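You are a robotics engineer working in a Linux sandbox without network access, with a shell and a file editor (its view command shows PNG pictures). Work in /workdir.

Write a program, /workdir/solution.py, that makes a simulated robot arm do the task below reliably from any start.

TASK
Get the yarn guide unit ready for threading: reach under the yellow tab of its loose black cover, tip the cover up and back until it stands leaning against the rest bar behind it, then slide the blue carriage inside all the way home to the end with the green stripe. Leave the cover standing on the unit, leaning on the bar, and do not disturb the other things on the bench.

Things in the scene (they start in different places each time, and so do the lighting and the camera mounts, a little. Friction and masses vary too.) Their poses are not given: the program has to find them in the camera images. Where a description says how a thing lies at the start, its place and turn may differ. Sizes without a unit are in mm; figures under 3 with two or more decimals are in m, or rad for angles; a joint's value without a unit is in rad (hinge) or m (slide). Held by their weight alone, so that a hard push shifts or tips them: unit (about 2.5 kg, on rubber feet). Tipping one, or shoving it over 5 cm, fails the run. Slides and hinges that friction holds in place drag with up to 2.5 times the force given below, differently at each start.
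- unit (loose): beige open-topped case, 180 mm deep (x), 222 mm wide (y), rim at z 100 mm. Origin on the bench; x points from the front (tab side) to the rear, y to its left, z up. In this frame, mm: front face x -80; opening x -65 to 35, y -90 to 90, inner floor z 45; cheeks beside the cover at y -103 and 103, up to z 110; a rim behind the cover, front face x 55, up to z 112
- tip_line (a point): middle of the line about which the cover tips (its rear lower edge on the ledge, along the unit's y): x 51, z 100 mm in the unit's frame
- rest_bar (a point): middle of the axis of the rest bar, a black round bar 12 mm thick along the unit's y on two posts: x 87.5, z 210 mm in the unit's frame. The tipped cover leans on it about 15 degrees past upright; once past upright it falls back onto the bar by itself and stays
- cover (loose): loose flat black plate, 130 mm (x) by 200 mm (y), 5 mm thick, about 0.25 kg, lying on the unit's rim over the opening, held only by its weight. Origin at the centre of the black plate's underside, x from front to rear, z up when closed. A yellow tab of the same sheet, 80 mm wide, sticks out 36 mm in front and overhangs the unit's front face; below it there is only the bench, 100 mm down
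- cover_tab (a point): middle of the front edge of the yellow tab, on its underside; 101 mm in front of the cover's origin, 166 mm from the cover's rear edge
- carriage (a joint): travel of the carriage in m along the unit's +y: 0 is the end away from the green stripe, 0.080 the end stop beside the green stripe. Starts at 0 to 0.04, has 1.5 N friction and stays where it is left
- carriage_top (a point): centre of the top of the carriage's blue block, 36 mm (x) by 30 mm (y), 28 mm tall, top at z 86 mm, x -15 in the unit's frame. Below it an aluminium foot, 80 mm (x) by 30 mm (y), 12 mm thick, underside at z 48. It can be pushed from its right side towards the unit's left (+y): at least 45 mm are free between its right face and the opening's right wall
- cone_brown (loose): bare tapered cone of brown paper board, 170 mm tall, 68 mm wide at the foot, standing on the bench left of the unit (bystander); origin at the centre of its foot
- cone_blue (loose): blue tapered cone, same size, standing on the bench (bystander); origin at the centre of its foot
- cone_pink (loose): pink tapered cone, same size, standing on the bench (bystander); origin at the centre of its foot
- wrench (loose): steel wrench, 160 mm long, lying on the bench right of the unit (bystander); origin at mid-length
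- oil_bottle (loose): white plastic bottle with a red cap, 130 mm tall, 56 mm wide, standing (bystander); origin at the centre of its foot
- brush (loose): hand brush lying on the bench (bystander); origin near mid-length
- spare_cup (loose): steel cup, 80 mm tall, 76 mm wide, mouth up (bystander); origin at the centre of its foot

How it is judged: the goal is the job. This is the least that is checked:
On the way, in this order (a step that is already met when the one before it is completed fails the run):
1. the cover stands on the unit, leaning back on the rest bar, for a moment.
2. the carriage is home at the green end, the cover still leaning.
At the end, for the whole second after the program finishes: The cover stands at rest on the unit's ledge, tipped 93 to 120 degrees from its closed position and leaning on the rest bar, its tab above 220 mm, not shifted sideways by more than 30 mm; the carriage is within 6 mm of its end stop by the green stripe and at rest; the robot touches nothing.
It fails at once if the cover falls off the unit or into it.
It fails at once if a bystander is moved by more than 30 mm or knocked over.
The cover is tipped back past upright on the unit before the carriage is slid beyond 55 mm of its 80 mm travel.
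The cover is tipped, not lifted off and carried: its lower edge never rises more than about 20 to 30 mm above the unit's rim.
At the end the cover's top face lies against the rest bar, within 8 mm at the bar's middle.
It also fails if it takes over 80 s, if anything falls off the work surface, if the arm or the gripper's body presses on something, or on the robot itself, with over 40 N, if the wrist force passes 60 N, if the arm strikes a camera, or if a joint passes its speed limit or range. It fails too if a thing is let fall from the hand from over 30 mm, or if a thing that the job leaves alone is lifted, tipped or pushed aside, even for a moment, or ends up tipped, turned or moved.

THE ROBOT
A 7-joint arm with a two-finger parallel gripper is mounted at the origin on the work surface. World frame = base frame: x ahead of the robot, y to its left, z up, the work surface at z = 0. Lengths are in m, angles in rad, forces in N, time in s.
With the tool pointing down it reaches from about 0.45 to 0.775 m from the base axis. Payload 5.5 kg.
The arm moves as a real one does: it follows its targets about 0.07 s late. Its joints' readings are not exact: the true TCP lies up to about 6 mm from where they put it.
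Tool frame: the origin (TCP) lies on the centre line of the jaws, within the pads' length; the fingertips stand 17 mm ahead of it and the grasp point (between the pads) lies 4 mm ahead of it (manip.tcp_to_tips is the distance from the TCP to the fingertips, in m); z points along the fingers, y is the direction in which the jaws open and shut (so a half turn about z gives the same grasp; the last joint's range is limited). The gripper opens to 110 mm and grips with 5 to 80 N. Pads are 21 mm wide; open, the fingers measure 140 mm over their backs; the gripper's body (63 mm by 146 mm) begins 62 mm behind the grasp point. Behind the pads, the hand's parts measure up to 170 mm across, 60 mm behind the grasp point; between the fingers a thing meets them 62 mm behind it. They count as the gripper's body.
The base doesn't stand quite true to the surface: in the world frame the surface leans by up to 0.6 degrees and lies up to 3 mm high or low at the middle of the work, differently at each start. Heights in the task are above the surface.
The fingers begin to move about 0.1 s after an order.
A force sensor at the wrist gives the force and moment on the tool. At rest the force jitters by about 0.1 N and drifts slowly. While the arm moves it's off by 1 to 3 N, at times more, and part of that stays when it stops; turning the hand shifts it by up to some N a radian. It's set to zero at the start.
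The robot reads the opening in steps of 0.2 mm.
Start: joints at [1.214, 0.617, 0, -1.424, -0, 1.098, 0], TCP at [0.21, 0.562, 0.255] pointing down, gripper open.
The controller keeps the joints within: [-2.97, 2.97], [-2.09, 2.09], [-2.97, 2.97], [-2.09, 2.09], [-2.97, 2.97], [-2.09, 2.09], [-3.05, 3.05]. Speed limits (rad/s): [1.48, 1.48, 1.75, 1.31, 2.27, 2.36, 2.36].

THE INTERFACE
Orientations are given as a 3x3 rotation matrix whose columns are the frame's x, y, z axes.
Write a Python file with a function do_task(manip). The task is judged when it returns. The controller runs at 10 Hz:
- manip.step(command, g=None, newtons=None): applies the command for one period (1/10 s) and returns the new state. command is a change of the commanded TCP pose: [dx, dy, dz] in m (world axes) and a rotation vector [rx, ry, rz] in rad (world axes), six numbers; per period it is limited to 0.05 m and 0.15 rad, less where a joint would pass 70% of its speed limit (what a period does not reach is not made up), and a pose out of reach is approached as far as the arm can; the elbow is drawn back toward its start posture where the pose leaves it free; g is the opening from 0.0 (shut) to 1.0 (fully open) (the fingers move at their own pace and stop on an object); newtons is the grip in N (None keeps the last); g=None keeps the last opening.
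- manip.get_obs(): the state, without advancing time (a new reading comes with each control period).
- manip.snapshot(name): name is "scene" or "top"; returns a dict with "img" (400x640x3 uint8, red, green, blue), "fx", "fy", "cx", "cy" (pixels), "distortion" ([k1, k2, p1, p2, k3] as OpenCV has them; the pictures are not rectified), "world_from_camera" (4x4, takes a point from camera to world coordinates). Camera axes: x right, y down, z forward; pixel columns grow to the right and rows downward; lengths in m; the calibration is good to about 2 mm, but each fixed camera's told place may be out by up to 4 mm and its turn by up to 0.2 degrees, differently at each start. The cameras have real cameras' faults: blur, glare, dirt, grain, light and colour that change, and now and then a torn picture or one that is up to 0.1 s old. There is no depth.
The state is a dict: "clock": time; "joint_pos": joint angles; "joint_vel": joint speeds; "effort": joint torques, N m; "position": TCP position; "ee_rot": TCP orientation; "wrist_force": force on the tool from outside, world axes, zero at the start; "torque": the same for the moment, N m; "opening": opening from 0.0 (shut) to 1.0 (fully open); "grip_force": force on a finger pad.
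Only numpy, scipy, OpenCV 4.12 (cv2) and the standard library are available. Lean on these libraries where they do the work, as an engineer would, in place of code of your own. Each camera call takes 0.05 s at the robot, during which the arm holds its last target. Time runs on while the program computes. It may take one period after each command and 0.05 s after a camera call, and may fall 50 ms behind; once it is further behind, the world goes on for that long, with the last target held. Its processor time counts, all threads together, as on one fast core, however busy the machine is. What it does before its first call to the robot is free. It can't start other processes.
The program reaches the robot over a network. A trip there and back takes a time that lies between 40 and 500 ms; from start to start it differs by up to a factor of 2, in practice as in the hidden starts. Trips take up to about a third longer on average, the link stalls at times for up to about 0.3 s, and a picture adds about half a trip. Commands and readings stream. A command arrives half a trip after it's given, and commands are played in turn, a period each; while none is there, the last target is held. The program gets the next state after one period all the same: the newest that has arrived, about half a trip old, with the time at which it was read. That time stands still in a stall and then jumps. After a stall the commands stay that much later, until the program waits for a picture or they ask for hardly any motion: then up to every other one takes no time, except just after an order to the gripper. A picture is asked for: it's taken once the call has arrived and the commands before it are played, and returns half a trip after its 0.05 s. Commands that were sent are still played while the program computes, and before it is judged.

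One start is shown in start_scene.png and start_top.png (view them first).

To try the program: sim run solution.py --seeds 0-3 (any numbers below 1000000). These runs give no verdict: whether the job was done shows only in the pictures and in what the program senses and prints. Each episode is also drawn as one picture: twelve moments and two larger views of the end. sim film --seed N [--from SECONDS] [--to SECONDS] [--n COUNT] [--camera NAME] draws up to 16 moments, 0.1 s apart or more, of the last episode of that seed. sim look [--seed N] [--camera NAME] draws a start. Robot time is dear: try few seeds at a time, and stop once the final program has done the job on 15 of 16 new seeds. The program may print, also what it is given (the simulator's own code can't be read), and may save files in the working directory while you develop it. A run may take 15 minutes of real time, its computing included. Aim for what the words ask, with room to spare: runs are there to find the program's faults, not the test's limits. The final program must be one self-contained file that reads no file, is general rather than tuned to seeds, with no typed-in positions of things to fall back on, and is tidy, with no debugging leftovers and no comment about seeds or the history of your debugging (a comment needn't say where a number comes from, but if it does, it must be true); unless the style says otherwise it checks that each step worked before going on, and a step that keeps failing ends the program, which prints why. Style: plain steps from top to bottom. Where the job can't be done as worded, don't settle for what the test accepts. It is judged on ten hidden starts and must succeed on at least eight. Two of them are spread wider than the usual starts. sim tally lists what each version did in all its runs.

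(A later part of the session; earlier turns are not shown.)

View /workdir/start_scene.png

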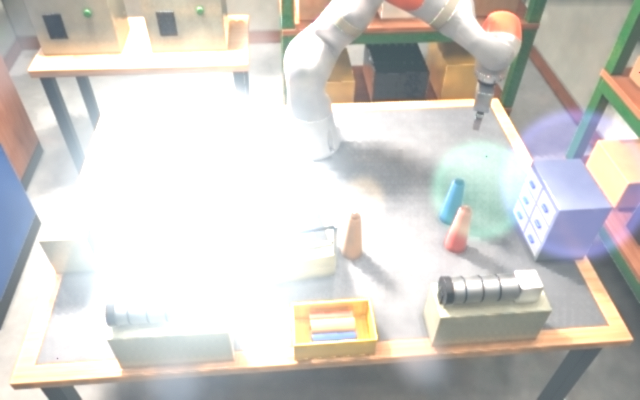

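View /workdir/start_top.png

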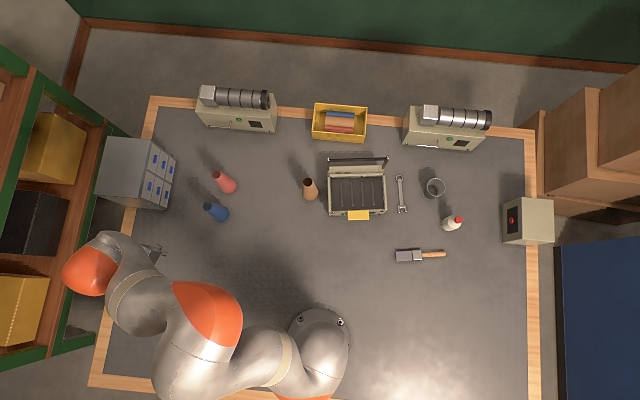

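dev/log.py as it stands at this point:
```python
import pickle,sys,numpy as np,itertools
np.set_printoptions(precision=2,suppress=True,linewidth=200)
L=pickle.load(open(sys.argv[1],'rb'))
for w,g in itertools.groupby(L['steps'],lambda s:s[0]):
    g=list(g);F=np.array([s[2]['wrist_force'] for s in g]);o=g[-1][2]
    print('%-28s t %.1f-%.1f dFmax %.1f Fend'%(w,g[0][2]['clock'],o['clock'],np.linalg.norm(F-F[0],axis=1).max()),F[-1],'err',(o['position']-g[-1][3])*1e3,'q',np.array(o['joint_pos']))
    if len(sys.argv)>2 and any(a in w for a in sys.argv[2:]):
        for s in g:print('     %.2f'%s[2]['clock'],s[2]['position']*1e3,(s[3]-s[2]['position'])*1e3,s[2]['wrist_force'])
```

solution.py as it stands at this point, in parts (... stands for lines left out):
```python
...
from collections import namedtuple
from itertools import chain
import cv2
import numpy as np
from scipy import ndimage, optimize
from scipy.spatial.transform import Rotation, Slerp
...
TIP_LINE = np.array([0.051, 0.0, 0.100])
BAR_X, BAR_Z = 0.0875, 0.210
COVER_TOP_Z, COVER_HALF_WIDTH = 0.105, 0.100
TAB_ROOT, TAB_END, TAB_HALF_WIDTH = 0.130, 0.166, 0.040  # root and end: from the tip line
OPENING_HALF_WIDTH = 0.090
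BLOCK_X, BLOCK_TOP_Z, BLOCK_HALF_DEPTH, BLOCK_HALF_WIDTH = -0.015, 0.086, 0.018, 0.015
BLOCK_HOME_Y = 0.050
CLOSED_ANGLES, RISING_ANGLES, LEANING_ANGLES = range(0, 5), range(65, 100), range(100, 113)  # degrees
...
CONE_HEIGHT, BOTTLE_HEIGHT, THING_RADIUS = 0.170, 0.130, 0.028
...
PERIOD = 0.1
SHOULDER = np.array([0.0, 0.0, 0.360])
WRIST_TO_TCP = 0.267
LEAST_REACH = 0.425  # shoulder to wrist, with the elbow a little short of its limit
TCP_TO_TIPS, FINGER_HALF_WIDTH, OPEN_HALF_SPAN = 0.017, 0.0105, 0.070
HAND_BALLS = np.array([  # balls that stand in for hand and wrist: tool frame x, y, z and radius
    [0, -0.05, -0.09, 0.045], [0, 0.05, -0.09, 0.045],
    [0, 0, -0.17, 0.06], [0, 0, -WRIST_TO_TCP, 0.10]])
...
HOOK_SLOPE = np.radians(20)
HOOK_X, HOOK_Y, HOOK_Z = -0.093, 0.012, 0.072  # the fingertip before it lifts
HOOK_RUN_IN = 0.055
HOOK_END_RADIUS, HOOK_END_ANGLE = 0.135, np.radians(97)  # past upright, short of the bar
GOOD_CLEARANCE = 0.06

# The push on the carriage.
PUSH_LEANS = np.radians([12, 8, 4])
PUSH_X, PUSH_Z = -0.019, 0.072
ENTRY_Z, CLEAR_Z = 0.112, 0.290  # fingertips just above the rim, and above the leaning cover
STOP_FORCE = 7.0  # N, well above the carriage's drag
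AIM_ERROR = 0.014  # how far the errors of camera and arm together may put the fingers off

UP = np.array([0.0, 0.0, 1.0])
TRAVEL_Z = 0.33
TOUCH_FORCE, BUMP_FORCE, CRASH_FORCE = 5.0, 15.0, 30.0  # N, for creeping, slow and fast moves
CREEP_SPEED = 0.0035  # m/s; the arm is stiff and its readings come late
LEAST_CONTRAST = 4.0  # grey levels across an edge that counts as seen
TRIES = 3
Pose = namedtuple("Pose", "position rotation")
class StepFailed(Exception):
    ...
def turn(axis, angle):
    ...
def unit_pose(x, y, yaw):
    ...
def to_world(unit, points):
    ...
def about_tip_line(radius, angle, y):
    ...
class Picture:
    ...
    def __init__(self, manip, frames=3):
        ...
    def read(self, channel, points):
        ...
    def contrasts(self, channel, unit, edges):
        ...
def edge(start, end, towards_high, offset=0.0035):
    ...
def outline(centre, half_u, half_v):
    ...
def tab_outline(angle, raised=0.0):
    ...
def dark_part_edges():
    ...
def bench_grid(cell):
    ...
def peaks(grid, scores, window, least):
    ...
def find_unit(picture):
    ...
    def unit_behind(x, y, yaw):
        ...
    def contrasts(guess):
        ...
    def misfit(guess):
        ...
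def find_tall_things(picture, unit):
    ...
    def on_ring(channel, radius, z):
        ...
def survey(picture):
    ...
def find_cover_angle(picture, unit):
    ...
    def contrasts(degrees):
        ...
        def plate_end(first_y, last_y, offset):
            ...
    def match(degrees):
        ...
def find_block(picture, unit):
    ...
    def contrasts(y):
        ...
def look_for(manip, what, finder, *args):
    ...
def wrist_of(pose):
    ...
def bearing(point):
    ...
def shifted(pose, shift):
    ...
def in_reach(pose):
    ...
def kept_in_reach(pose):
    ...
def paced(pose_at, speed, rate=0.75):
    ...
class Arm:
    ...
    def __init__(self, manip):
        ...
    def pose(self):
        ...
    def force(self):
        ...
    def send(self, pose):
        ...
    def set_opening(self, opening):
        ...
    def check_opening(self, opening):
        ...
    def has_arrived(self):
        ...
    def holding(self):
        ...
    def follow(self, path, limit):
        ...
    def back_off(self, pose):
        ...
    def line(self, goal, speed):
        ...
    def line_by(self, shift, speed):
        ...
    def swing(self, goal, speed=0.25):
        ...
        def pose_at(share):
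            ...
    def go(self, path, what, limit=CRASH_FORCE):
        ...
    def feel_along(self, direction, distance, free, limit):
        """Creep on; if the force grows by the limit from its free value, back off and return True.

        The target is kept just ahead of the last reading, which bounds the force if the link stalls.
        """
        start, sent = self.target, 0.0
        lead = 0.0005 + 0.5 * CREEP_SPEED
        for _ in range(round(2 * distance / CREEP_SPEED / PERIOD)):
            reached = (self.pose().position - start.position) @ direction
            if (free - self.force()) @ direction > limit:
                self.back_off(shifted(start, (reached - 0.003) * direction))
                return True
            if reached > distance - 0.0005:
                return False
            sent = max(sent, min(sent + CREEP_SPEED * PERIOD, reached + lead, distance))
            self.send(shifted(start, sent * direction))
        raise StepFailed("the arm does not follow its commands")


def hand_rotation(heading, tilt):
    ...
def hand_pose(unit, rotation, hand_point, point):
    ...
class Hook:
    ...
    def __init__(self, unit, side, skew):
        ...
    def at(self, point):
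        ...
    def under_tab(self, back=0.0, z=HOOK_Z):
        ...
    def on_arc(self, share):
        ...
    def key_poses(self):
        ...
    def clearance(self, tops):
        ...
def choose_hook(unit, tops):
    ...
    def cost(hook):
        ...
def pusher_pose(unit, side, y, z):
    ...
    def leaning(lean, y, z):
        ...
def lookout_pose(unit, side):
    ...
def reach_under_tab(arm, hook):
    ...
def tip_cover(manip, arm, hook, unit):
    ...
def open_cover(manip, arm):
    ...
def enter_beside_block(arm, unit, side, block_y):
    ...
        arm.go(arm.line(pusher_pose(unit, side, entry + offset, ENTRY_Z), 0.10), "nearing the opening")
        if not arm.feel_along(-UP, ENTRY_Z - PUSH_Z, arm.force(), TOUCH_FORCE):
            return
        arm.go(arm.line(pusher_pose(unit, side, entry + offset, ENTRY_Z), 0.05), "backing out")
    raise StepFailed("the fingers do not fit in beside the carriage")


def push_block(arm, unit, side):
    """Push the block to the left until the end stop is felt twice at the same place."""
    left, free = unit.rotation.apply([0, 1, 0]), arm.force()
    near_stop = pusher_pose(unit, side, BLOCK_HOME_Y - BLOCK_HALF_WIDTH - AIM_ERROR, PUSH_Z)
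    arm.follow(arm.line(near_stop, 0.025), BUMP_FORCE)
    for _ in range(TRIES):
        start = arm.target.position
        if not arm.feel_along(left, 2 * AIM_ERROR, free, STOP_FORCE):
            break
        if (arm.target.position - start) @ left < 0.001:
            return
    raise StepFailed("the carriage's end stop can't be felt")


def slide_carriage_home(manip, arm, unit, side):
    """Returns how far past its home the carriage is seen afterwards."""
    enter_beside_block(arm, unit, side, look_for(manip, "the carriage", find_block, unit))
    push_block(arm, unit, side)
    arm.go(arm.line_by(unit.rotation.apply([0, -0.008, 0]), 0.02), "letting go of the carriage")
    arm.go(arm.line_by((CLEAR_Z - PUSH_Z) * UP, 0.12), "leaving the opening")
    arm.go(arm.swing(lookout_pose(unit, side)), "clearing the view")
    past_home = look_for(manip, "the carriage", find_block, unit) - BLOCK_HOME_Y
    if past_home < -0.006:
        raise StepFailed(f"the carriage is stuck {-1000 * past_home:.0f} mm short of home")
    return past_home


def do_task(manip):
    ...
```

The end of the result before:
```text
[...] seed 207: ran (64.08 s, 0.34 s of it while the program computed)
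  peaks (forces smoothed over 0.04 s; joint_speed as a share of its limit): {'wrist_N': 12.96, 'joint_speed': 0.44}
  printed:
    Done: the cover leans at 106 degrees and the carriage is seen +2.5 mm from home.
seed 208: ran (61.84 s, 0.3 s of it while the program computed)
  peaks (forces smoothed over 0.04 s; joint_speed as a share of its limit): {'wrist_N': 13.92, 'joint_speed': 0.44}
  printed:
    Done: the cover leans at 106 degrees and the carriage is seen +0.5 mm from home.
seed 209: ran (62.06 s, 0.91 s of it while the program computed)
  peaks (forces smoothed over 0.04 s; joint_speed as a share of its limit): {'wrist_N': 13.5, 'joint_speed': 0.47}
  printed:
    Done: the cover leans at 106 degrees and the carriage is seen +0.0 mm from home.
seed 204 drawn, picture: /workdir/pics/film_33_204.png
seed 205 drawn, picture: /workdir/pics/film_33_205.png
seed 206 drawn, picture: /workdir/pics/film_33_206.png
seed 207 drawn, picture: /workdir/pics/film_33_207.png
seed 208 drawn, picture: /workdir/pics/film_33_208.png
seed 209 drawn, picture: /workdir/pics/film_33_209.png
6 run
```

```bash
cd /workdir; sim run solution.py --seeds 210-215; python3 - <<'E'
import cv2,glob,numpy as np
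top=[];df=[]
for s in range(200,216):
    i=cv2.imread(sorted(glob.glob(f'pics/film_*_{s}.png'))[-1])
    t=cv2.resize(i[800:975,215:410],None,fx=2,fy=2,interpolation=cv2.INTER_CUBIC);cv2.putText(t,str(s),(5,20),0,.7,(0,255,255),2);top.append(t)
    a,b=i[:225,:300],i[450:675,900:1200]
    d=np.clip(cv2.absdiff(a,b).astype(int)*3+a*.25,0,255).astype(np.uint8)[70:180,45:265]
    d=cv2.resize(d,None,fx=1.8,fy=1.8);cv2.putText(d,str(s),(5,20),0,.7,(0,255,255),2);df.append(d)
for n,t in(('t',top),('d',df)):cv2.imwrite(f'/tmp/{n}.png',np.vstack([np.hstack(t[k:k+4]) for k in range(0,16,4)]))
E
```

View /tmp/t.png

View /tmp/d.png

```text
seed 210: ran (63.94 s, 0.28 s of it while the program computed)
  peaks (forces smoothed over 0.04 s; joint_speed as a share of its limit): {'wrist_N': 13.75, 'joint_speed': 0.44}
  printed:
    Done: the cover leans at 106 degrees and the carriage is seen +1.0 mm from home.
seed 211: ran (62.98 s, 0.61 s of it while the program computed)
  peaks (forces smoothed over 0.04 s; joint_speed as a share of its limit): {'wrist_N': 11.39, 'joint_speed': 0.47}
  printed:
    Done: the cover leans at 106 degrees and the carriage is seen +0.5 mm from home.
seed 212: ran (59.42 s, 0.88 s of it while the program computed)
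  peaks (forces smoothed over 0.04 s; joint_speed as a share of its limit): {'wrist_N': 9.26, 'joint_speed': 0.48}
  printed:
    Stopped: the carriage's end stop can't be felt.
seed 213: ran (56.15 s, 0.38 s of it while the program computed)
  peaks (forces smoothed over 0.04 s; joint_speed as a share of its limit): {'wrist_N': 13.85, 'joint_speed': 0.43}
  printed:
    Done: the cover leans at 106 degrees and the carriage is seen -0.5 mm from home.
seed 214: ran (60.36 s, 0.5 s of it while the program computed)
  peaks (forces smoothed over 0.04 s; joint_speed as a share of its limit): {'wrist_N': 10.08, 'joint_speed': 0.46}
  printed:
    Stopped: the carriage's end stop can't be felt.
seed 215: ran (67.37 s, 0.42 s of it while the program computed)
  peaks (forces smoothed over 0.04 s; joint_speed as a share of its limit): {'wrist_N': 11.3, 'joint_speed': 0.53}
  printed:
    Done: the cover leans at 106 degrees and the carriage is seen +3.0 mm from home.
seed 210 drawn, picture: /workdir/pics/film_39_210.png
seed 211 drawn, picture: /workdir/pics/film_39_211.png
seed 212 drawn, picture: /workdir/pics/film_39_212.png
seed 213 drawn, picture: /workdir/pics/film_39_213.png
seed 214 drawn, picture: /workdir/pics/film_39_214.png
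seed 215 drawn, picture: /workdir/pics/film_39_215.png
6 run
```

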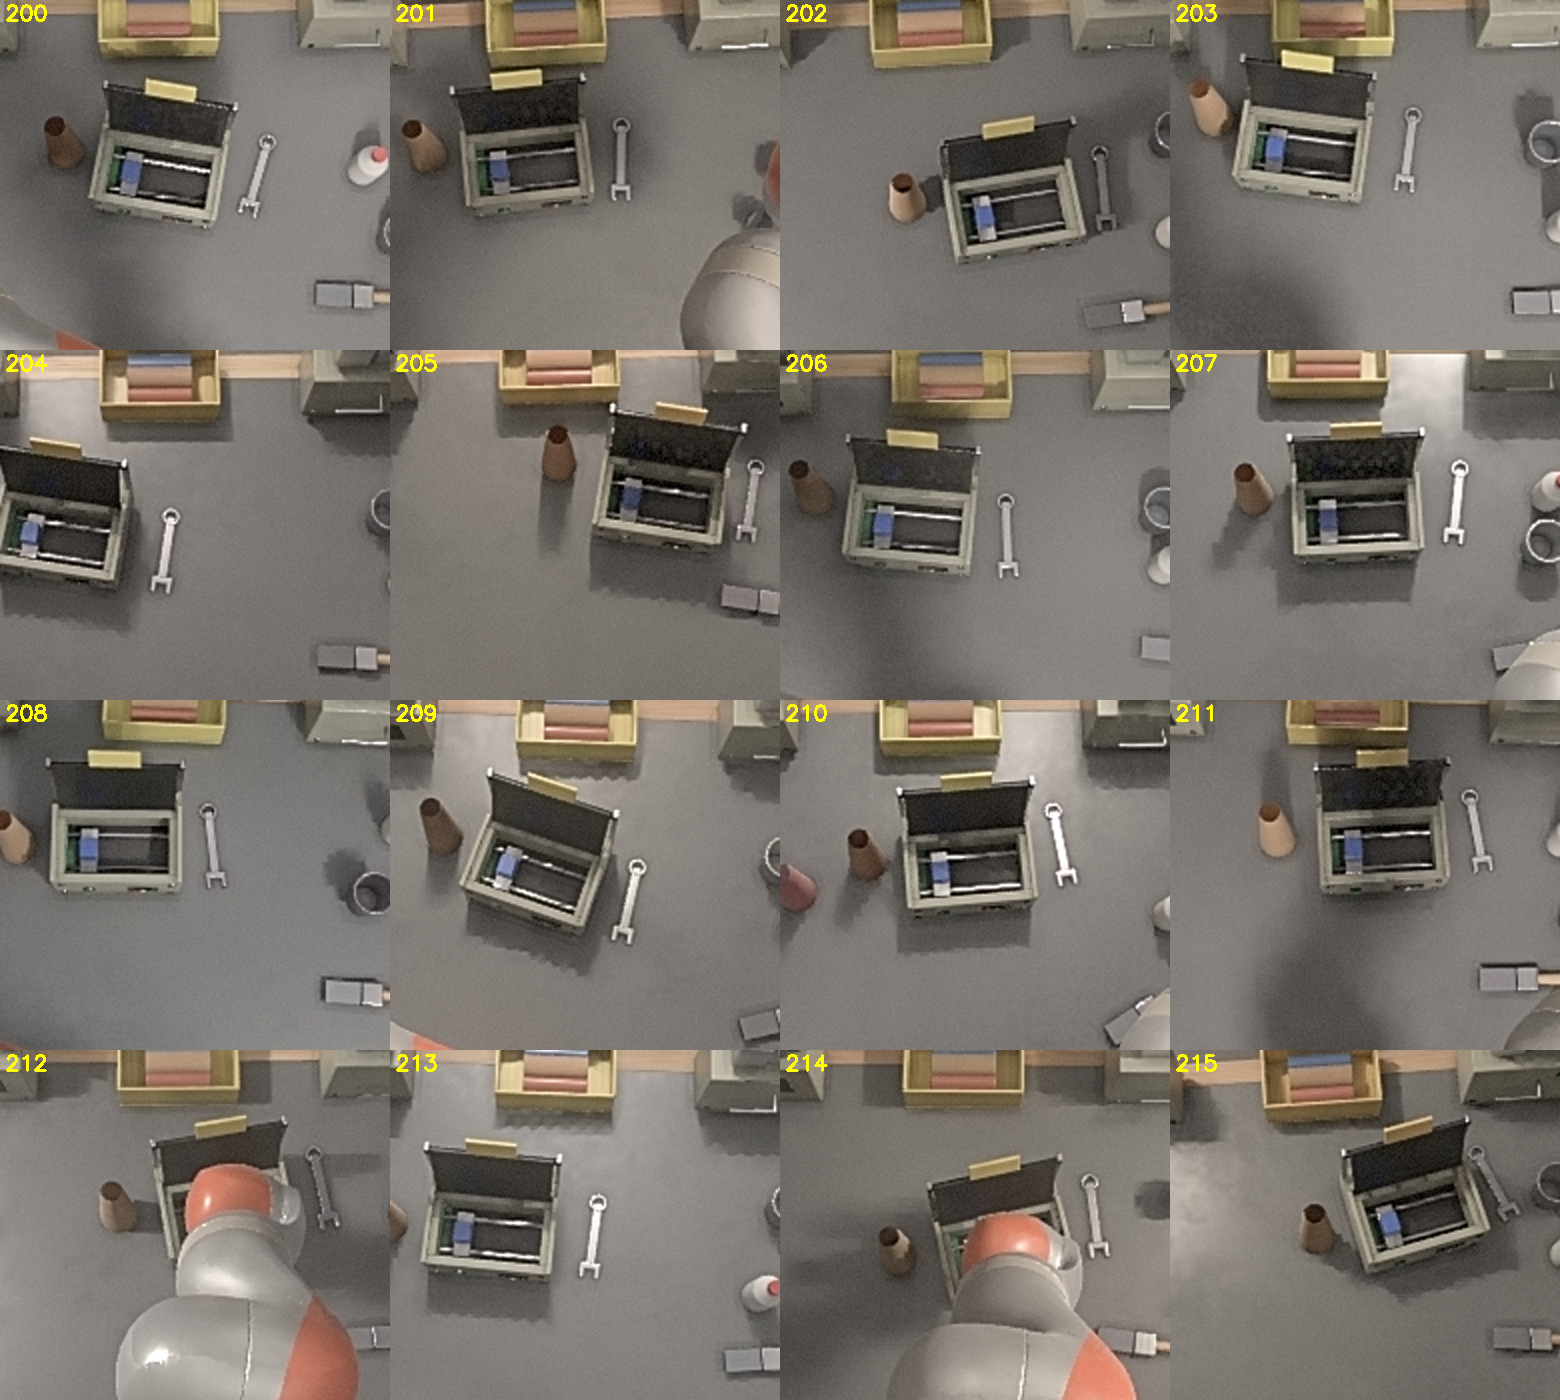

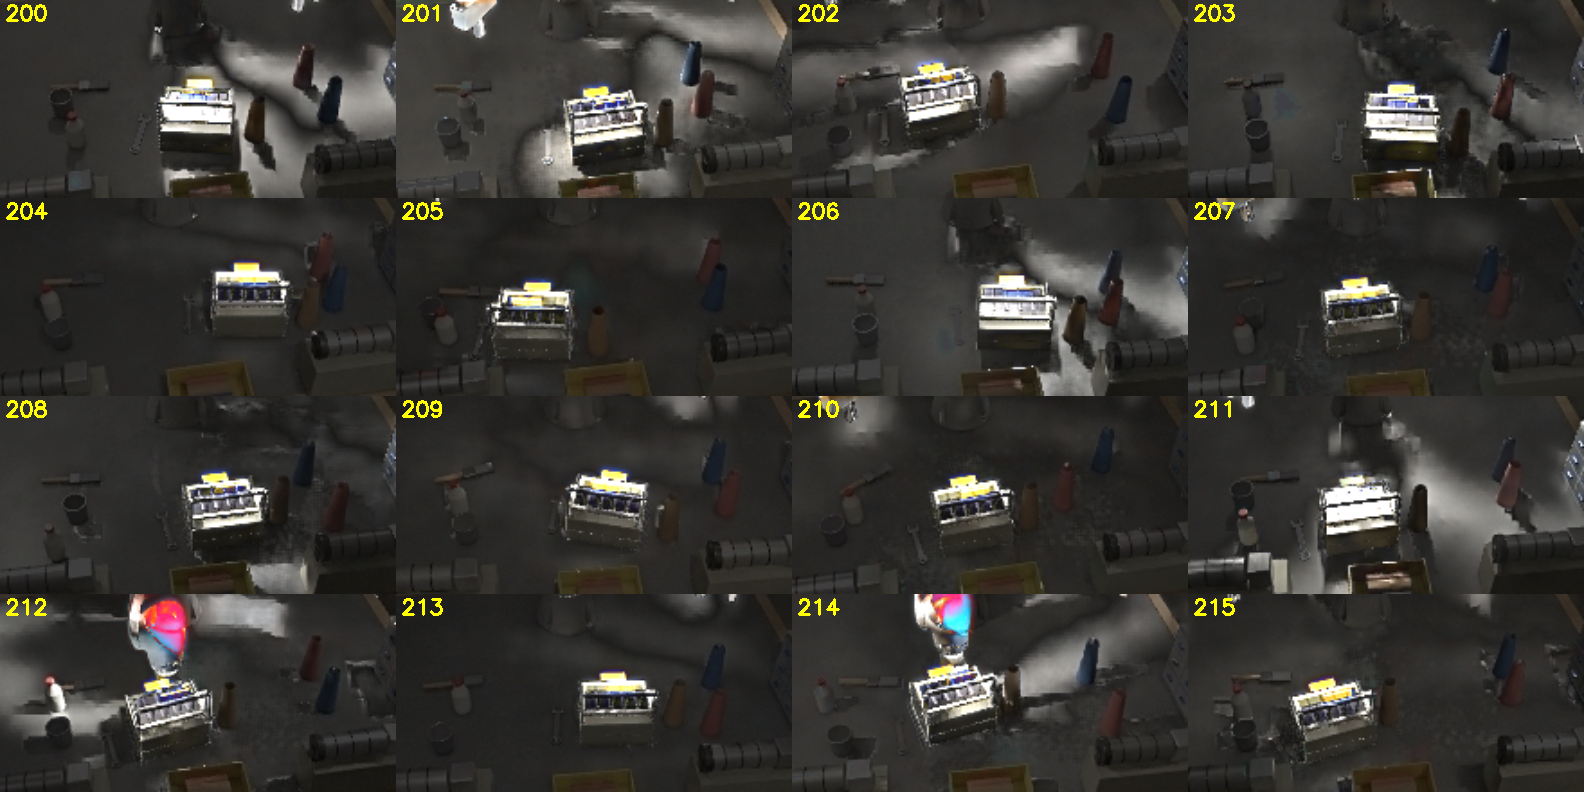

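```bash
cd /workdir; cat solution.py dev/tail.py > dev/logged.py; sim run dev/logged.py --seeds 212 | tee /tmp/o.txt; python3 dev/log.py $(grep -o 'data/r_.*pkl' /tmp/o.txt) feel push| tail -95 | cut -c1-100
```

```text
seed 212: ran (65.11 s, 0.42 s of it while the program computed)
  peaks (forces smoothed over 0.04 s; joint_speed as a share of its limit): {'wrist_N': 9.18, 'joint_speed': 0.48}
  printed:
    unit [ 0.595 -0.086  0.   ] 9.8 side -1 skew 44 clear 0.089
    feel False 40.0
    feel True 12.6
    feel True 3.9
    Done: the cover leans at 106 degrees and the carriage is seen +3.5 mm from home.
    data/r_24082868.pkl
seed 212 drawn, picture: /workdir/pics/film_40_212.png
1 run
     46.05 [ 582.57 -145.99   88.62] [-1.9  11.06  0.01] [-0.34 -0.52  0.  ]
     46.19 [ 582.06 -142.94   88.61] [-1.96 11.31  0.02] [-0.43 -0.43 -0.01]
     46.27 [ 581.7  -140.83   88.63] [-2.21 12.69 -0.  ] [-0.01 -0.88 -0.11]
     46.38 [ 581.19 -137.82   88.61] [-2.33 13.34  0.01] [-0.29 -0.67 -0.05]
     46.48 [ 580.67 -134.87   88.64] [-2.46 14.16 -0.01] [ 0.55 -3.58 -1.38]
     46.58 [ 580.2  -131.91   88.63] [-2.64 15.03 -0.  ] [ 0.68 -4.03 -1.74]
     46.65 [ 579.74 -129.35   88.64] [-2.85 16.32 -0.01] [ 0.82 -3.85 -2.2 ]
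     46.78 [ 578.92 -124.45   88.64] [-2.7  15.25 -0.01] [ 1.55 -3.9  -2.64]
     46.88 [ 578.29 -120.71   88.63] [-2.71 15.27 -0.  ] [ 2.23 -3.65 -3.07]
     46.97 [ 577.73 -117.51   88.6 ] [-2.78 15.73  0.02] [ 2.05 -3.27 -2.56]
     47.08 [ 576.93 -113.     88.6 ] [-2.58 14.72  0.03] [ 1.63 -3.75 -2.67]
     47.16 [ 576.48 -110.11   88.62] [-2.7  15.14  0.01] [ 1.51 -4.22 -2.55]
     47.28 [ 575.68 -105.44   88.64] [-2.43 13.53 -0.01] [ 2.5  -3.67 -3.12]
     47.35 [ 575.27 -102.96   88.64] [-2.5  13.85 -0.02] [ 1.7  -3.51 -2.83]
     47.48 [574.47 -98.32  88.65] [-2.13 11.7  -0.02] [ 1.92 -3.45 -2.46]
     47.59 [573.88 -94.8   88.67] [-1.92 10.35 -0.05] [ 1.95 -3.87 -2.88]
     47.67 [573.47 -92.48  88.66] [-1.82  9.83 -0.03] [ 2.45 -3.49 -2.87]
     47.79 [572.87 -88.99  88.63] [-1.47  7.77 -0.  ] [ 2.48 -3.15 -2.65]
     47.88 [572.54 -86.91  88.66] [-1.31  6.72 -0.03] [ 2.19 -3.29 -2.71]
     47.97 [572.16 -84.97  88.64] [-1.04  5.4  -0.01] [ 2.48 -3.35 -2.55]
     48.06 [571.89 -83.24  88.66] [-0.81  3.89 -0.03] [ 2.13 -3.22 -2.53]
     48.18 [571.58 -81.39  88.66] [-0.5   2.03 -0.03] [ 2.02 -3.67 -2.38]
     48.29 [571.41 -80.34  88.67] [-0.33  0.98 -0.04] [ 2.11 -3.56 -2.07]
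     48.38 [571.31 -79.85  88.67] [-0.23  0.5  -0.04] [ 2.07 -3.3  -2.18]
feel_along                   t 48.5-55.1 dFmax 6.6 Fend [-0.3  -0.5   0.05] err [ 0.03 -0.07 -0.01] 
     48.46 [571.3  -79.65  88.68] [-0.27  0.64 -0.05] [ 2.25 -3.33 -2.38]
     48.57 [571.25 -79.64  88.65] [-0.28  0.97 -0.02] [ 2.04 -3.49 -2.43]
     48.69 [571.26 -79.51  88.68] [-0.36  1.18 -0.05] [ 2.18 -3.48 -2.07]
     48.77 [571.21 -79.25  88.65] [-0.36  1.28 -0.02] [ 2.1  -3.5  -2.22]
     48.89 [571.15 -78.88  88.66] [-0.37  1.25 -0.03] [ 2.3  -3.65 -2.63]
     48.99 [571.09 -78.5   88.65] [-0.36  1.22 -0.03] [ 2.37 -3.47 -2.39]
     49.08 [571.07 -78.26  88.67] [-0.4   1.31 -0.04] [ 2.32 -3.55 -2.35]
     49.18 [570.96 -77.87  88.65] [-0.35  1.28 -0.02] [ 2.18 -3.5  -2.53]
     49.27 [570.91 -77.57  88.64] [-0.36  1.32 -0.01] [ 2.37 -3.3  -2.41]
     49.37 [570.88 -77.24  88.69] [-0.39  1.33 -0.06] [ 2.39 -3.3  -2.17]
     49.48 [570.81 -76.82  88.66] [-0.38  1.26 -0.03] [ 2.36 -3.36 -2.61]
     49.56 [570.79 -76.54  88.69] [-0.42  1.33 -0.06] [ 2.42 -3.41 -2.17]
     49.67 [570.68 -76.21  88.67] [-0.37  1.33 -0.04] [ 2.19 -3.39 -2.37]
     49.79 [570.64 -75.76  88.67] [-0.39  1.23 -0.04] [ 2.25 -3.33 -2.29]
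     49.88 [570.6  -75.44  88.69] [-0.4   1.26 -0.06] [ 2.25 -3.28 -2.49]
     49.98 [570.49 -75.15  88.65] [-0.36  1.31 -0.02] [ 2.06 -3.28 -2.39]
     50.08 [570.44 -74.76  88.69] [-0.37  1.27 -0.06] [ 2.31 -3.22 -2.44]
     50.18 [570.38 -74.41  88.67] [-0.37  1.26 -0.04] [ 2.16 -3.35 -2.27]
     50.26 [570.32 -74.15  88.65] [-0.37  1.35 -0.02] [ 2.34 -3.48 -2.5 ]
     50.38 [570.3  -73.72  88.7 ] [-0.41  1.27 -0.07] [ 2.56 -3.36 -2.29]
     50.48 [570.21 -73.38  88.68] [-0.38  1.27 -0.05] [ 2.39 -3.3  -2.29]
     50.55 [570.17 -73.15  88.67] [-0.39  1.39 -0.04] [ 2.2  -3.64 -2.25]
     50.68 [570.11 -72.73  88.69] [-0.39  1.31 -0.06] [ 2.33 -3.3  -2.38]
     50.79 [570.01 -72.34  88.64] [-0.35  1.26 -0.01] [ 2.42 -3.39 -2.27]
     50.87 [569.96 -72.05  88.65] [-0.37  1.32 -0.02] [ 2.31 -3.33 -2.29]
     50.99 [569.9  -71.62  88.67] [-0.36  1.23 -0.04] [ 2.38 -3.33 -2.17]
     51.08 [569.84 -71.31  88.67] [-0.36  1.26 -0.04] [ 2.22 -3.48 -2.29]
     51.17 [569.81 -70.98  88.67] [-0.39  1.28 -0.04] [ 2.42 -3.47 -2.18]
     51.27 [569.76 -70.67  88.68] [-0.4   1.32 -0.06] [ 2.46 -3.38 -2.15]
     51.37 [569.67 -70.29  88.65] [-0.37  1.28 -0.02] [ 2.18 -3.22 -2.48]
     51.49 [569.65 -69.92  88.69] [-0.41  1.25 -0.06] [ 2.39 -3.3  -2.25]
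     51.58 [569.58 -69.57  88.69] [-0.4   1.25 -0.06] [ 2.36 -3.19 -2.18]
     51.68 [569.49 -69.25  88.66] [-0.36  1.27 -0.03] [ 2.13 -3.39 -2.23]
     51.78 [569.44 -68.9   88.66] [-0.38  1.27 -0.03] [ 2.41 -3.4  -2.48]
     51.87 [569.42 -68.58  88.68] [-0.42  1.29 -0.05] [ 2.27 -3.52 -2.38]
     51.98 [569.33 -68.24  88.7 ] [-0.39  1.3  -0.07] [ 2.38 -3.2  -2.33]
     52.07 [569.26 -67.92  88.64] [-0.38  1.32 -0.01] [ 2.45 -3.47 -2.57]
     52.15 [569.23 -67.6   88.67] [-0.4   1.35 -0.04] [ 2.34 -3.39 -2.22]
     52.26 [569.12 -67.23  88.65] [-0.35  1.32 -0.02] [ 2.39 -3.35 -2.32]
     52.37 [569.14 -67.02  88.69] [-0.43  1.46 -0.06] [ 2.83 -6.87 -2.83]
     52.49 [569.08 -66.87  88.69] [-0.44  1.65 -0.06] [ 2.76 -8.54 -3.  ]
     52.59 [568.97 -66.5   88.68] [ 0.47 -3.34 -0.05] [ 2.29 -8.72 -2.73]
     52.66 [568.93 -66.24  88.66] [ 0.51 -3.61 -0.03] [ 2.27 -8.78 -2.51]
     52.73 [568.88 -66.06  88.68] [ 0.56 -3.79 -0.05] [ 1.95 -8.34 -2.64]
     52.89 [569.4  -69.61  88.64] [ 0.04 -0.24 -0.01] [-0.08 -1.31 -0.24]
     52.93 [569.43 -69.87  88.6 ] [0.01 0.02 0.03] [-0.39 -0.82 -0.12]
     53.08 [569.48 -69.9   88.61] [-0.09  0.4   0.02] [-0.24 -0.52 -0.06]
     53.18 [569.46 -69.83  88.61] [-0.14  0.67  0.02] [-0.52 -0.48 -0.12]
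     53.27 [569.45 -69.82  88.61] [-0.19  1.01  0.02] [-0.44 -0.5  -0.15]
     53.38 [569.42 -69.53  88.63] [-0.21  1.06 -0.  ] [-0.4  -0.75 -0.1 ]
     53.48 [569.35 -69.22  88.62] [-0.2   1.1   0.01] [-0.58 -0.77 -0.05]
     53.58 [569.27 -68.82  88.61] [-0.19  1.04  0.02] [-0.45 -0.74 -0.14]
     53.69 [569.19 -68.41  88.61] [-0.16  0.98  0.02] [-0.33 -0.62  0.08]
     53.77 [569.16 -68.22  88.61] [-0.2   1.13  0.02] [-0.43 -0.68  0.03]
     53.89 [569.08 -67.75  88.6 ] [-0.18  1.    0.03] [-0.09 -0.44 -0.17]
     53.98 [569.04 -67.49  88.61] [-0.19  1.09  0.02] [-0.4  -0.66  0.05]
     54.08 [568.97 -67.08  88.61] [-0.18  1.03  0.01] [-0.4  -0.54 -0.04]
     54.17 [568.92 -66.79  88.61] [-0.19  1.08  0.02] [-0.41 -0.62 -0.19]
     54.26 [568.87 -66.51  88.6 ] [-0.19  1.14  0.03] [-0.31 -0.59 -0.29]
     54.38 [568.84 -66.2   88.62] [-0.23  1.18  0.01] [-0.06 -3.14 -0.44]
     54.47 [568.85 -66.14  88.67] [-0.29  1.47 -0.04] [ 0.45 -6.01 -1.06]
     54.58 [568.78 -65.97  88.65] [-0.29  1.64 -0.02] [ 0.81 -9.71 -1.69]
     54.65 [568.74 -65.88  88.62] [ 0.55 -3.04  0.01] [ 1.25 -9.21 -2.  ]
     54.77 [568.7  -65.41  88.68] [ 0.58 -3.52 -0.05] [ 1.47 -9.22 -2.3 ]
     54.88 [568.67 -65.54  88.63] [ 0.61 -3.38 -0.  ] [-0.47  0.09 -0.61]
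     54.98 [569.18 -68.36  88.61] [ 0.1  -0.56  0.02] [-0.44 -2.09 -0.06]
     55.08 [569.31 -68.99  88.62] [-0.03  0.07  0.01] [-0.3  -0.5   0.05]
letting go of the carriage   t 55.2-55.8 dFmax 0.6 Fend [-0.32 -0.81  0.12] err [-0.02  0.19 -0.02] 
leaving the opening          t 55.9-58.0 dFmax 1.6 Fend [-0.44 -0.68  0.39] err [ 0.1  -0.02 -0.15] 
clearing the view            t 58.1-61.5 dFmax 3.0 Fend [-0.48 -0.45 -0.03] err [ 0.01 -0.01 -0.03]
```

```bash
cd /workdir; python3 - <<'E'
s=open('solution.py').read()
def rep(a,b):
    global s
    assert a in s,a
    s=s.replace(a,b)
def between(a,b,new):
    global s
    i=s.index(a);j=s.index(b,i) if b else len(s)
    s=s[:i]+new+s[j:]
rep("STOP_FORCE = 7.0  # N, well above the carriage's drag","STOP_FORCE = 5.5  # N; more than the carriage drags with, less than slides the unit")
between("def push_block(","def slide_carriage_home",'''def push_block(arm, unit, side):
    """Push the block to the left until the end stop is felt, at most a little past its place."""
    left, free = unit.rotation.apply([0, 1, 0]), arm.force()
    near, far = (pusher_pose(unit, side, BLOCK_HOME_Y - BLOCK_HALF_WIDTH + margin, PUSH_Z)
                 for margin in (-AIM_ERROR, AIM_ERROR))
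    arm.follow(arm.line(near, 0.025), BUMP_FORCE)
    # The second touch, from a fresh zero, goes on if the first was only an error of the sensor.
    for _ in range(2):
        if not arm.feel_along(left, (far.position - arm.target.position) @ left, free, STOP_FORCE):
            break
        free = arm.force()


''')
rep("for _ in range(round(2 * distance / CREEP_SPEED / PERIOD)):","for _ in range(round((2 * distance / CREEP_SPEED + 1.0) / PERIOD)):")
open('solution.py','w').write(s)
E
awk 'length>104{print FNR}' solution.py; sed -n '/the job$/,$p' solution.py; sim run solution.py --seeds 214,300-304
```

```text
# ---------------------------------------------------------------- the job

def reach_under_tab(arm, hook):
    """Bring a finger under the tab. Returns the hook, set back if it met the unit's front."""
    arm.set_opening(1.0)
    arm.go(arm.line_by([0, 0, TRAVEL_Z - arm.target.position[2]], 0.12), "rising")
    arm.go(arm.swing(kept_in_reach(hook.under_tab(HOOK_RUN_IN, z=0.26))), "going to the unit")
    arm.check_opening(1.0)
    for _ in range(TRIES):
        arm.go(arm.swing(hook.under_tab(HOOK_RUN_IN), 0.08), "going down beside the tab", BUMP_FORCE)
        if arm.follow(arm.line(hook.under_tab(), 0.025), TOUCH_FORCE):
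            return hook
        hook = Hook(shifted(hook.unit, hook.unit.rotation.apply([-0.008, 0, 0])), hook.side, hook.skew)
    raise StepFailed("something is in the way under the tab")


def tip_cover(manip, arm, hook, unit):
    """Lift the tab until the cover is past upright and falls back onto the bar, then withdraw."""
    arm.go(paced(hook.on_arc, 0.045), "tipping the cover", BUMP_FORCE)
    for _ in range(TRIES):
        if find_cover_angle(Picture(manip), unit) not in RISING_ANGLES:
            break
        arm.go(arm.line_by(unit.rotation.apply([0.006, 0, 0]), 0.01), "nudging the cover", TOUCH_FORCE)
    else:
        if find_cover_angle(Picture(manip), unit) in RISING_ANGLES:
            raise StepFailed("the cover does not fall back onto the bar")
    arm.go(arm.line_by(unit.rotation.apply([-0.06, 0, 0.05]), 0.08), "leaving the cover")


def open_cover(manip, arm):
    """Stand the cover against the bar. Returns the unit's pose and the side the arm is on."""
    for _ in range(2):
        unit, tops = look_for(manip, "the closed unit", survey)
        hook = reach_under_tab(arm, choose_hook(unit, tops))
        tip_cover(manip, arm, hook, unit)
        arm.go(arm.swing(lookout_pose(unit, hook.side)), "clearing the view")
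        angle = look_for(manip, "the cover", find_cover_angle, unit)
        if angle in LEANING_ANGLES:
            return unit, hook.side
        if angle not in CLOSED_ANGLES:
            break
    raise StepFailed(f"the cover is at {angle} degrees, not leaning on the bar")


def enter_beside_block(arm, unit, side, block_y):
    """Lower the shut fingers into the gap on the right of the block."""
    face = block_y - BLOCK_HALF_WIDTH
    entry = max((face - OPENING_HALF_WIDTH) / 2 + FINGER_HALF_WIDTH, face - 0.022)
    arm.set_opening(0.0)
    arm.go(arm.swing(kept_in_reach(pusher_pose(unit, side, entry, CLEAR_Z))), "going over the opening")
    arm.check_opening(0.0)
    for offset in (0.0, -0.007, 0.007):
        arm.go(arm.line(pusher_pose(unit, side, entry + offset, ENTRY_Z), 0.10), "nearing the opening")
        if not arm.feel_along(-UP, ENTRY_Z - PUSH_Z, arm.force(), TOUCH_FORCE):
            return
        arm.go(arm.line(pusher_pose(unit, side, entry + offset, ENTRY_Z), 0.05), "backing out")
    raise StepFailed("the fingers do not fit in beside the carriage")


def push_block(arm, unit, side):
    """Push the block to the left until the end stop is felt, at most a little past its place."""
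    left, free = unit.rotation.apply([0, 1, 0]), arm.force()
    near, far = (pusher_pose(unit, side, BLOCK_HOME_Y - BLOCK_HALF_WIDTH + margin, PUSH_Z)
                 for margin in (-AIM_ERROR, AIM_ERROR))
    arm.follow(arm.line(near, 0.025), BUMP_FORCE)
    # The second touch, from a fresh zero, goes on if the first was only an error of the sensor.
    for _ in range(2):
        if not arm.feel_along(left, (far.position - arm.target.position) @ left, free, STOP_FORCE):
            break
        free = arm.force()


def slide_carriage_home(manip, arm, unit, side):
    """Returns how far past its home the carriage is seen afterwards."""
    enter_beside_block(arm, unit, side, look_for(manip, "the carriage", find_block, unit))
    push_block(arm, unit, side)
    arm.go(arm.line_by(unit.rotation.apply([0, -0.008, 0]), 0.02), "letting go of the carriage")
    arm.go(arm.line_by((CLEAR_Z - PUSH_Z) * UP, 0.12), "leaving the opening")
    arm.go(arm.swing(lookout_pose(unit, side)), "clearing the view")
    past_home = look_for(manip, "the carriage", find_block, unit) - BLOCK_HOME_Y
    if past_home < -0.006:
        raise StepFailed(f"the carriage is stuck {-1000 * past_home:.0f} mm short of home")
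    return past_home


def do_task(manip):
    arm = Arm(manip)
    try:
        unit, side = open_cover(manip, arm)
        past_home = slide_carriage_home(manip, arm, unit, side)
        angle = look_for(manip, "the cover", find_cover_angle, unit)
        if angle not in LEANING_ANGLES:
            raise StepFailed(f"the cover no longer leans on the bar: it is at {angle} degrees")
        print(f"Done: the cover leans at {angle} degrees and the carriage is seen "
              f"{1000 * past_home:+.1f} mm from home.")
    except StepFailed as reason:
        print(f"Stopped: {reason}.")
seed 214: ran (66.47 s, 0.31 s of it while the program computed)
  peaks (forces smoothed over 0.04 s; joint_speed as a share of its limit): {'wrist_N': 10.08, 'joint_speed': 0.46}
  printed:
    Done: the cover leans at 106 degrees and the carriage is seen +2.0 mm from home.
seed 300: ran (59.95 s, 0.54 s of it while the program computed)
  peaks (forces smoothed over 0.04 s; joint_speed as a share of its limit): {'wrist_N': 15.28, 'joint_speed': 0.51}
  printed:
    Done: the cover leans at 106 degrees and the carriage is seen -1.0 mm from home.
seed 301: ran (67.63 s, 0.29 s of it while the program computed)
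  peaks (forces smoothed over 0.04 s; joint_speed as a share of its limit): {'wrist_N': 13.97, 'joint_speed': 0.45}
  printed:
    Done: the cover leans at 106 degrees and the carriage is seen +1.0 mm from home.
seed 302: ran (67.04 s, 0.92 s of it while the program computed)
  peaks (forces smoothed over 0.04 s; joint_speed as a share of its limit): {'wrist_N': 14.3, 'joint_speed': 0.44}
  printed:
    Done: the cover leans at 102 degrees and the carriage is seen +1.5 mm from home.
seed 303: ran (64.19 s, 0.33 s of it while the program computed)
  peaks (forces smoothed over 0.04 s; joint_speed as a share of its limit): {'wrist_N': 15.08, 'joint_speed': 0.44}
  printed:
    Done: the cover leans at 106 degrees and the carriage is seen +0.0 mm from home.
seed 304: ran (60.62 s, 0.33 s of it while the program computed)
  peaks (forces smoothed over 0.04 s; joint_speed as a share of its limit): {'wrist_N': 14.87, 'joint_speed': 0.48}
  printed:
    Done: the cover leans at 105 degrees and the carriage is seen -1.0 mm from home.
seed 214 drawn, picture: /workdir/pics/film_46_214.png
seed 300 drawn, picture: /workdir/pics/film_46_300.png
seed 301 drawn, picture: /workdir/pics/film_46_301.png
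seed 302 drawn, picture: /workdir/pics/film_46_302.png
seed 303 drawn, picture: /workdir/pics/film_46_303.png
seed 304 drawn, picture: /workdir/pics/film_46_304.png
6 run
```

```bash
cd /workdir; sim run solution.py --seeds 305-310 | grep -v drawn; sim run solution.py --seeds 311-315 | grep -v drawn; python3 - <<'E'
import cv2,glob,numpy as np
top=[];df=[]
for s in range(300,316):
    i=cv2.imread(sorted(glob.glob(f'pics/film_*_{s}.png'))[-1])
    t=cv2.resize(i[800:960,195:400],None,fx=1.9,fy=1.9,interpolation=cv2.INTER_CUBIC);cv2.putText(t,str(s),(5,20),0,.7,(0,255,255),2);top.append(t)
    a,b=i[:225,:300],i[450:675,900:1200]
    d=np.clip(cv2.absdiff(a,b).astype(int)*3+a*.25,0,255).astype(np.uint8)[70:180,45:265]
    d=cv2.resize(d,None,fx=1.8,fy=1.8);cv2.putText(d,str(s),(5,20),0,.7,(0,255,255),2);df.append(d)
for n,t in(('t',top),('d',df)):cv2.imwrite(f'/tmp/{n}.png',np.vstack([np.hstack(t[k:k+4]) for k in range(0,16,4)]))
E
sim tally
```

View /tmp/t.png

View /tmp/d.png

```text
seed 305: ran (63.97 s, 0.87 s of it while the program computed)
  peaks (forces smoothed over 0.04 s; joint_speed as a share of its limit): {'wrist_N': 10.85, 'joint_speed': 0.48}
  printed:
    Done: the cover leans at 105 degrees and the carriage is seen +0.5 mm from home.
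seed 306: ran (62.19 s, 0.84 s of it while the program computed)
  peaks (forces smoothed over 0.04 s; joint_speed as a share of its limit): {'wrist_N': 12.15, 'joint_speed': 0.48}
  printed:
    Done: the cover leans at 106 degrees and the carriage is seen +0.5 mm from home.
seed 307: ran (60.46 s, 0.35 s of it while the program computed)
  peaks (forces smoothed over 0.04 s; joint_speed as a share of its limit): {'wrist_N': 12.23, 'joint_speed': 0.44}
  printed:
    Done: the cover leans at 106 degrees and the carriage is seen +0.5 mm from home.
seed 308: ran (64.35 s, 0.81 s of it while the program computed)
  peaks (forces smoothed over 0.04 s; joint_speed as a share of its limit): {'wrist_N': 10.42, 'joint_speed': 0.45}
  printed:
    Done: the cover leans at 106 degrees and the carriage is seen +1.5 mm from home.
seed 309: ran (66.02 s, 0.94 s of it while the program computed)
  peaks (forces smoothed over 0.04 s; joint_speed as a share of its limit): {'wrist_N': 12.6, 'joint_speed': 0.47}
  printed:
    Done: the cover leans at 106 degrees and the carriage is seen +0.5 mm from home.
seed 310: ran (61.33 s, 0.5 s of it while the program computed)
  peaks (forces smoothed over 0.04 s; joint_speed as a share of its limit): {'wrist_N': 15.21, 'joint_speed': 0.46}
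  printed:
    Done: the cover leans at 103 degrees and the carriage is seen -1.5 mm from home.
6 run
seed 311: ran (62.88 s, 0.49 s of it while the program computed)
  peaks (forces smoothed over 0.04 s; joint_speed as a share of its limit): {'wrist_N': 10.68, 'joint_speed': 0.5}
  printed:
    Done: the cover leans at 106 degrees and the carriage is seen +1.0 mm from home.
seed 312: ran (63.05 s, 0.51 s of it while the program computed)
  peaks (forces smoothed over 0.04 s; joint_speed as a share of its limit): {'wrist_N': 15.98, 'joint_speed': 0.51}
  printed:
    Done: the cover leans at 106 degrees and the carriage is seen -2.0 mm from home.
seed 313: ran (62.12 s, 0.57 s of it while the program computed)
  peaks (forces smoothed over 0.04 s; joint_speed as a share of its limit): {'wrist_N': 15.89, 'joint_speed': 0.43}
  printed:
    Done: the cover leans at 105 degrees and the carriage is seen -1.0 mm from home.
seed 314: ran (64.76 s, 0.57 s of it while the program computed)
  peaks (forces smoothed over 0.04 s; joint_speed as a share of its limit): {'wrist_N': 10.04, 'joint_speed': 0.44}
  printed:
    Done: the cover leans at 106 degrees and the carriage is seen +1.5 mm from home.
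seed 315: ran (61.95 s, 0.46 s of it while the program computed)
  peaks (forces smoothed over 0.04 s; joint_speed as a share of its limit): {'wrist_N': 17.61, 'joint_speed': 0.42}
  printed:
    Done: the cover leans at 106 degrees and the carriage is seen -1.0 mm from home.
5 run
versions 1-2: 9 runs
version 3, dev/logged.py: 6 runs, on seeds 10-12,43,68,94; peak wrist force 15 N, highest fall 0 mm, largest shift of a thing to be left alone 0 mm
version 4, dev/probe.py: 1 runs, on seeds 10; peak wrist force 16 N, highest fall 0 mm, largest shift of a thing to be left alone 0 mm
version 5, dev/errA.py: 1 runs, on seeds 2; peak wrist force 24 N, highest fall 13 mm, largest shift of a thing to be left alone 0 mm
version 6, dev/errB.py: 1 runs, on seeds 12; peak wrist force 17 N, highest fall 0 mm, largest shift of a thing to be left alone 0 mm
version 7, dev/errC.py: 1 runs, on seeds 109; peak wrist force 10 N, highest fall 0 mm, largest shift of a thing to be left alone 0 mm
version 8, dev/errA.py: 1 runs, on seeds 2; peak wrist force 61 N, highest fall 0 mm, largest shift of a thing to be left alone 0 mm
version 9, dev/errA.py: 1 runs, on seeds 2; peak wrist force 61 N, highest fall 0 mm, largest shift of a thing to be left alone 0 mm
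version 10, dev/errA.py: 1 runs, on seeds 2; peak wrist force 31 N, highest fall 0 mm, largest shift of a thing to be left alone 0 mm
version 11, dev/errA.py: 1 runs, on seeds 2; peak wrist force 31 N, highest fall 0 mm, largest shift of a thing to be left alone 0 mm
version 12, solution.py: 16 runs, on seeds 200-215; peak wrist force 16 N, highest fall 0 mm, largest shift of a thing to be left alone 0 mm
version 13, dev/logged.py: 1 runs, on seeds 212; peak wrist force 9 N, highest fall 0 mm, largest shift of a thing to be left alone 0 mm
version 14, solution.py as it stands: 17 runs, on seeds 214,300-315; peak wrist force 18 N, highest fall 0 mm, largest shift of a thing to be left alone 0 mm
```

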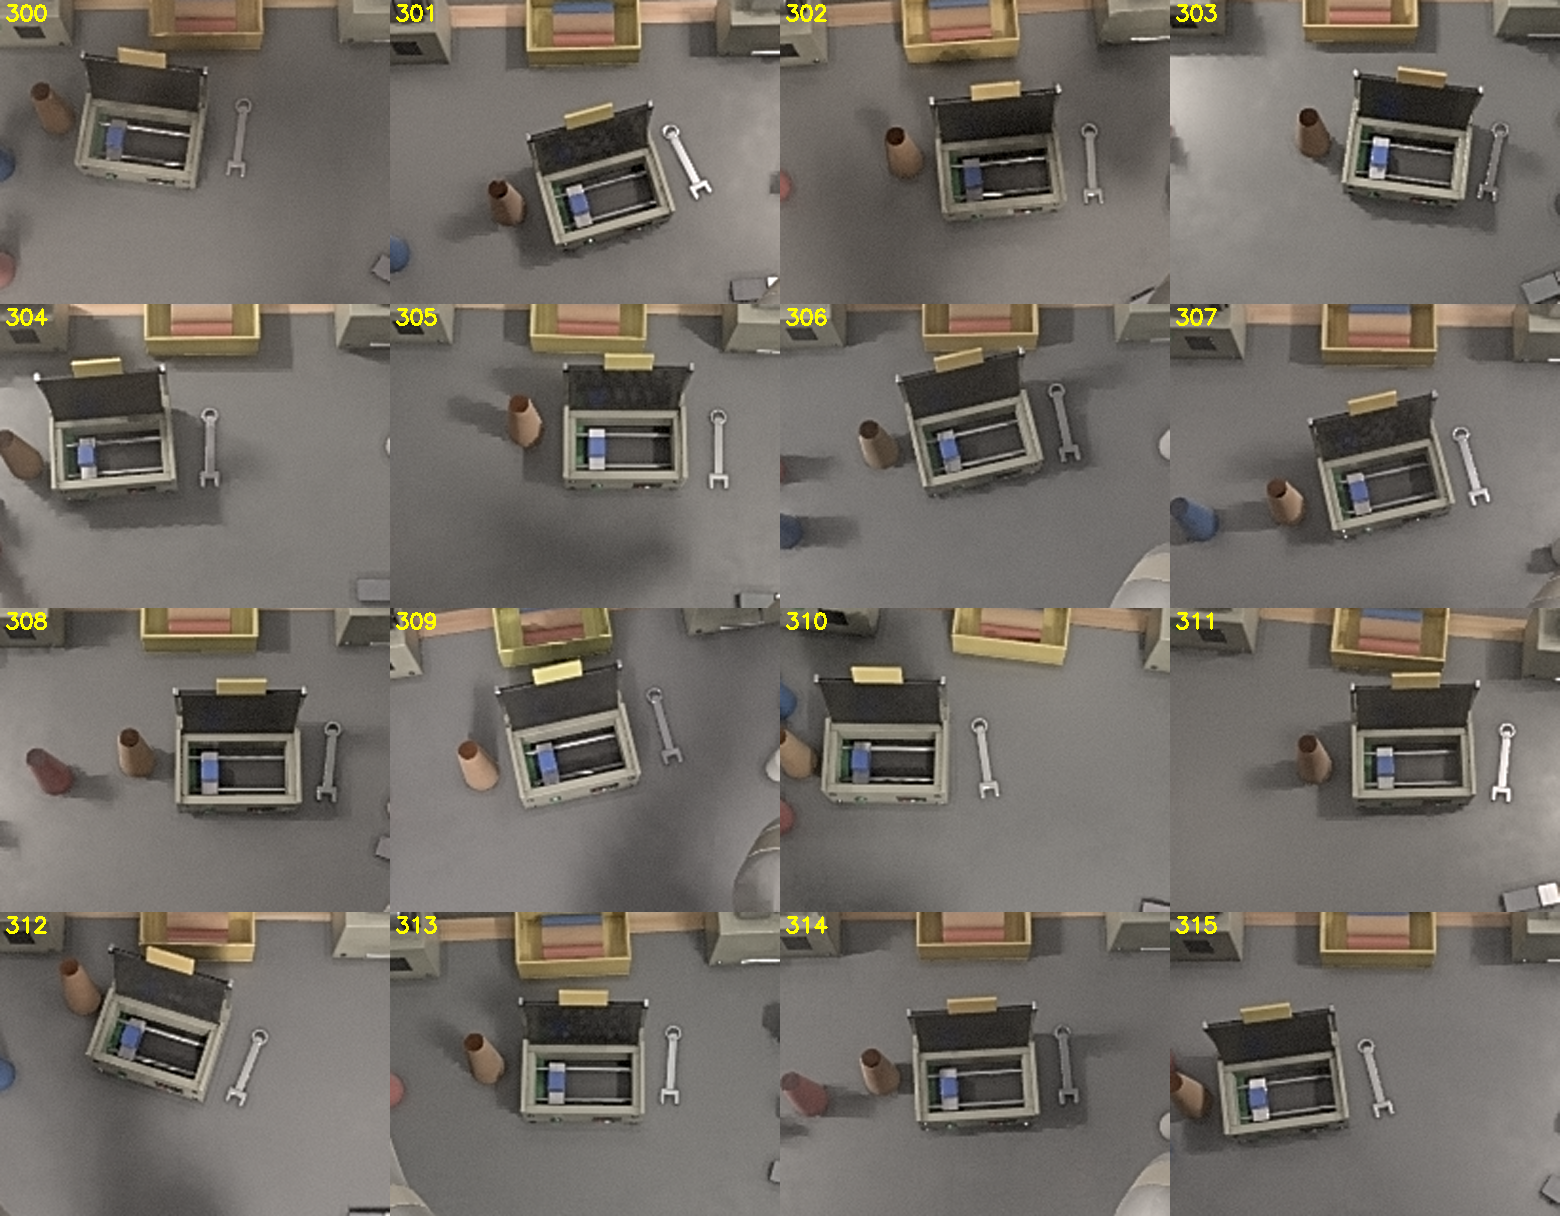

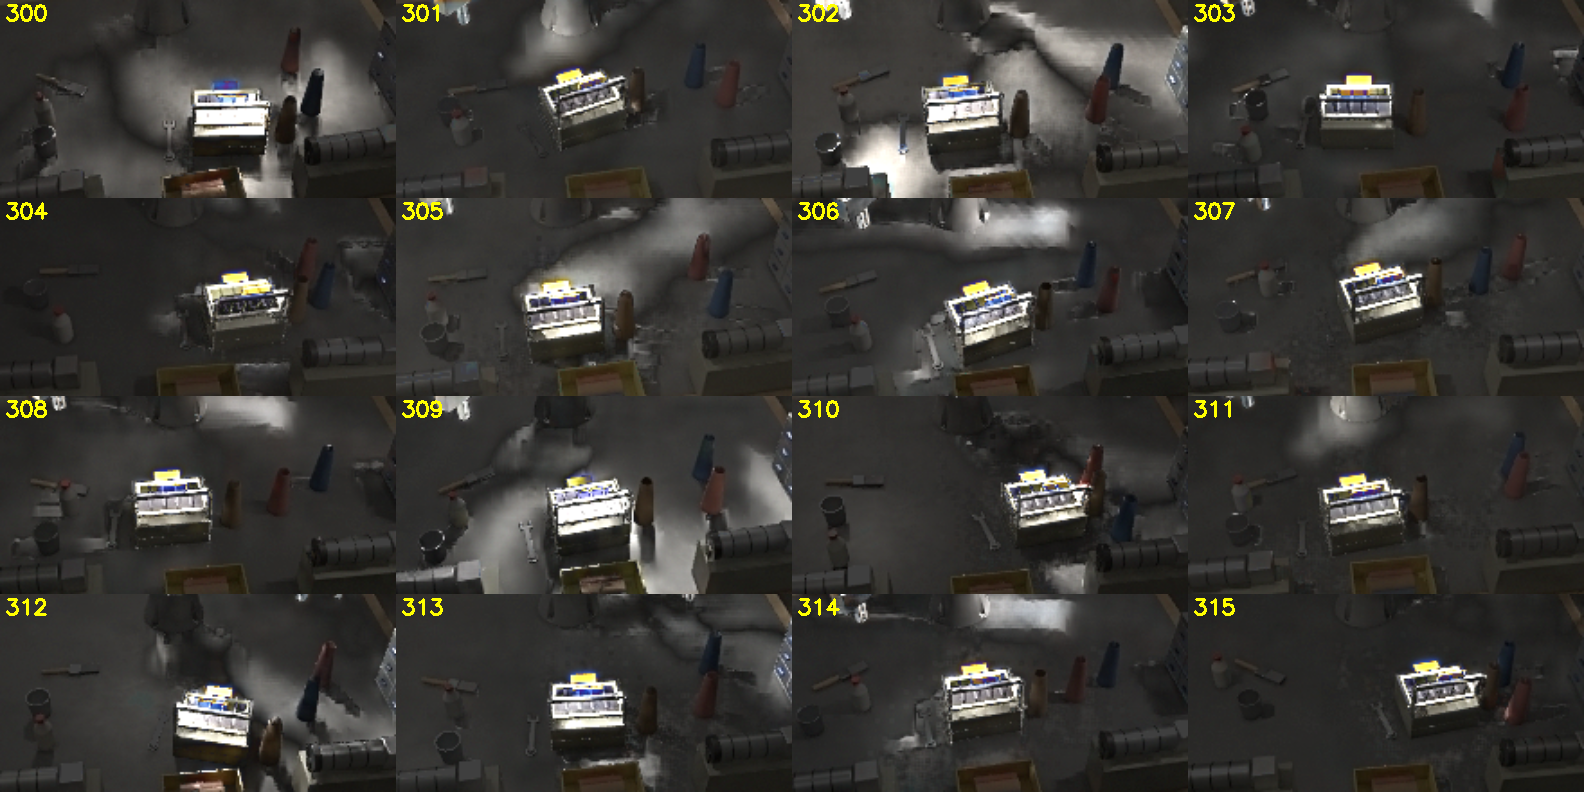

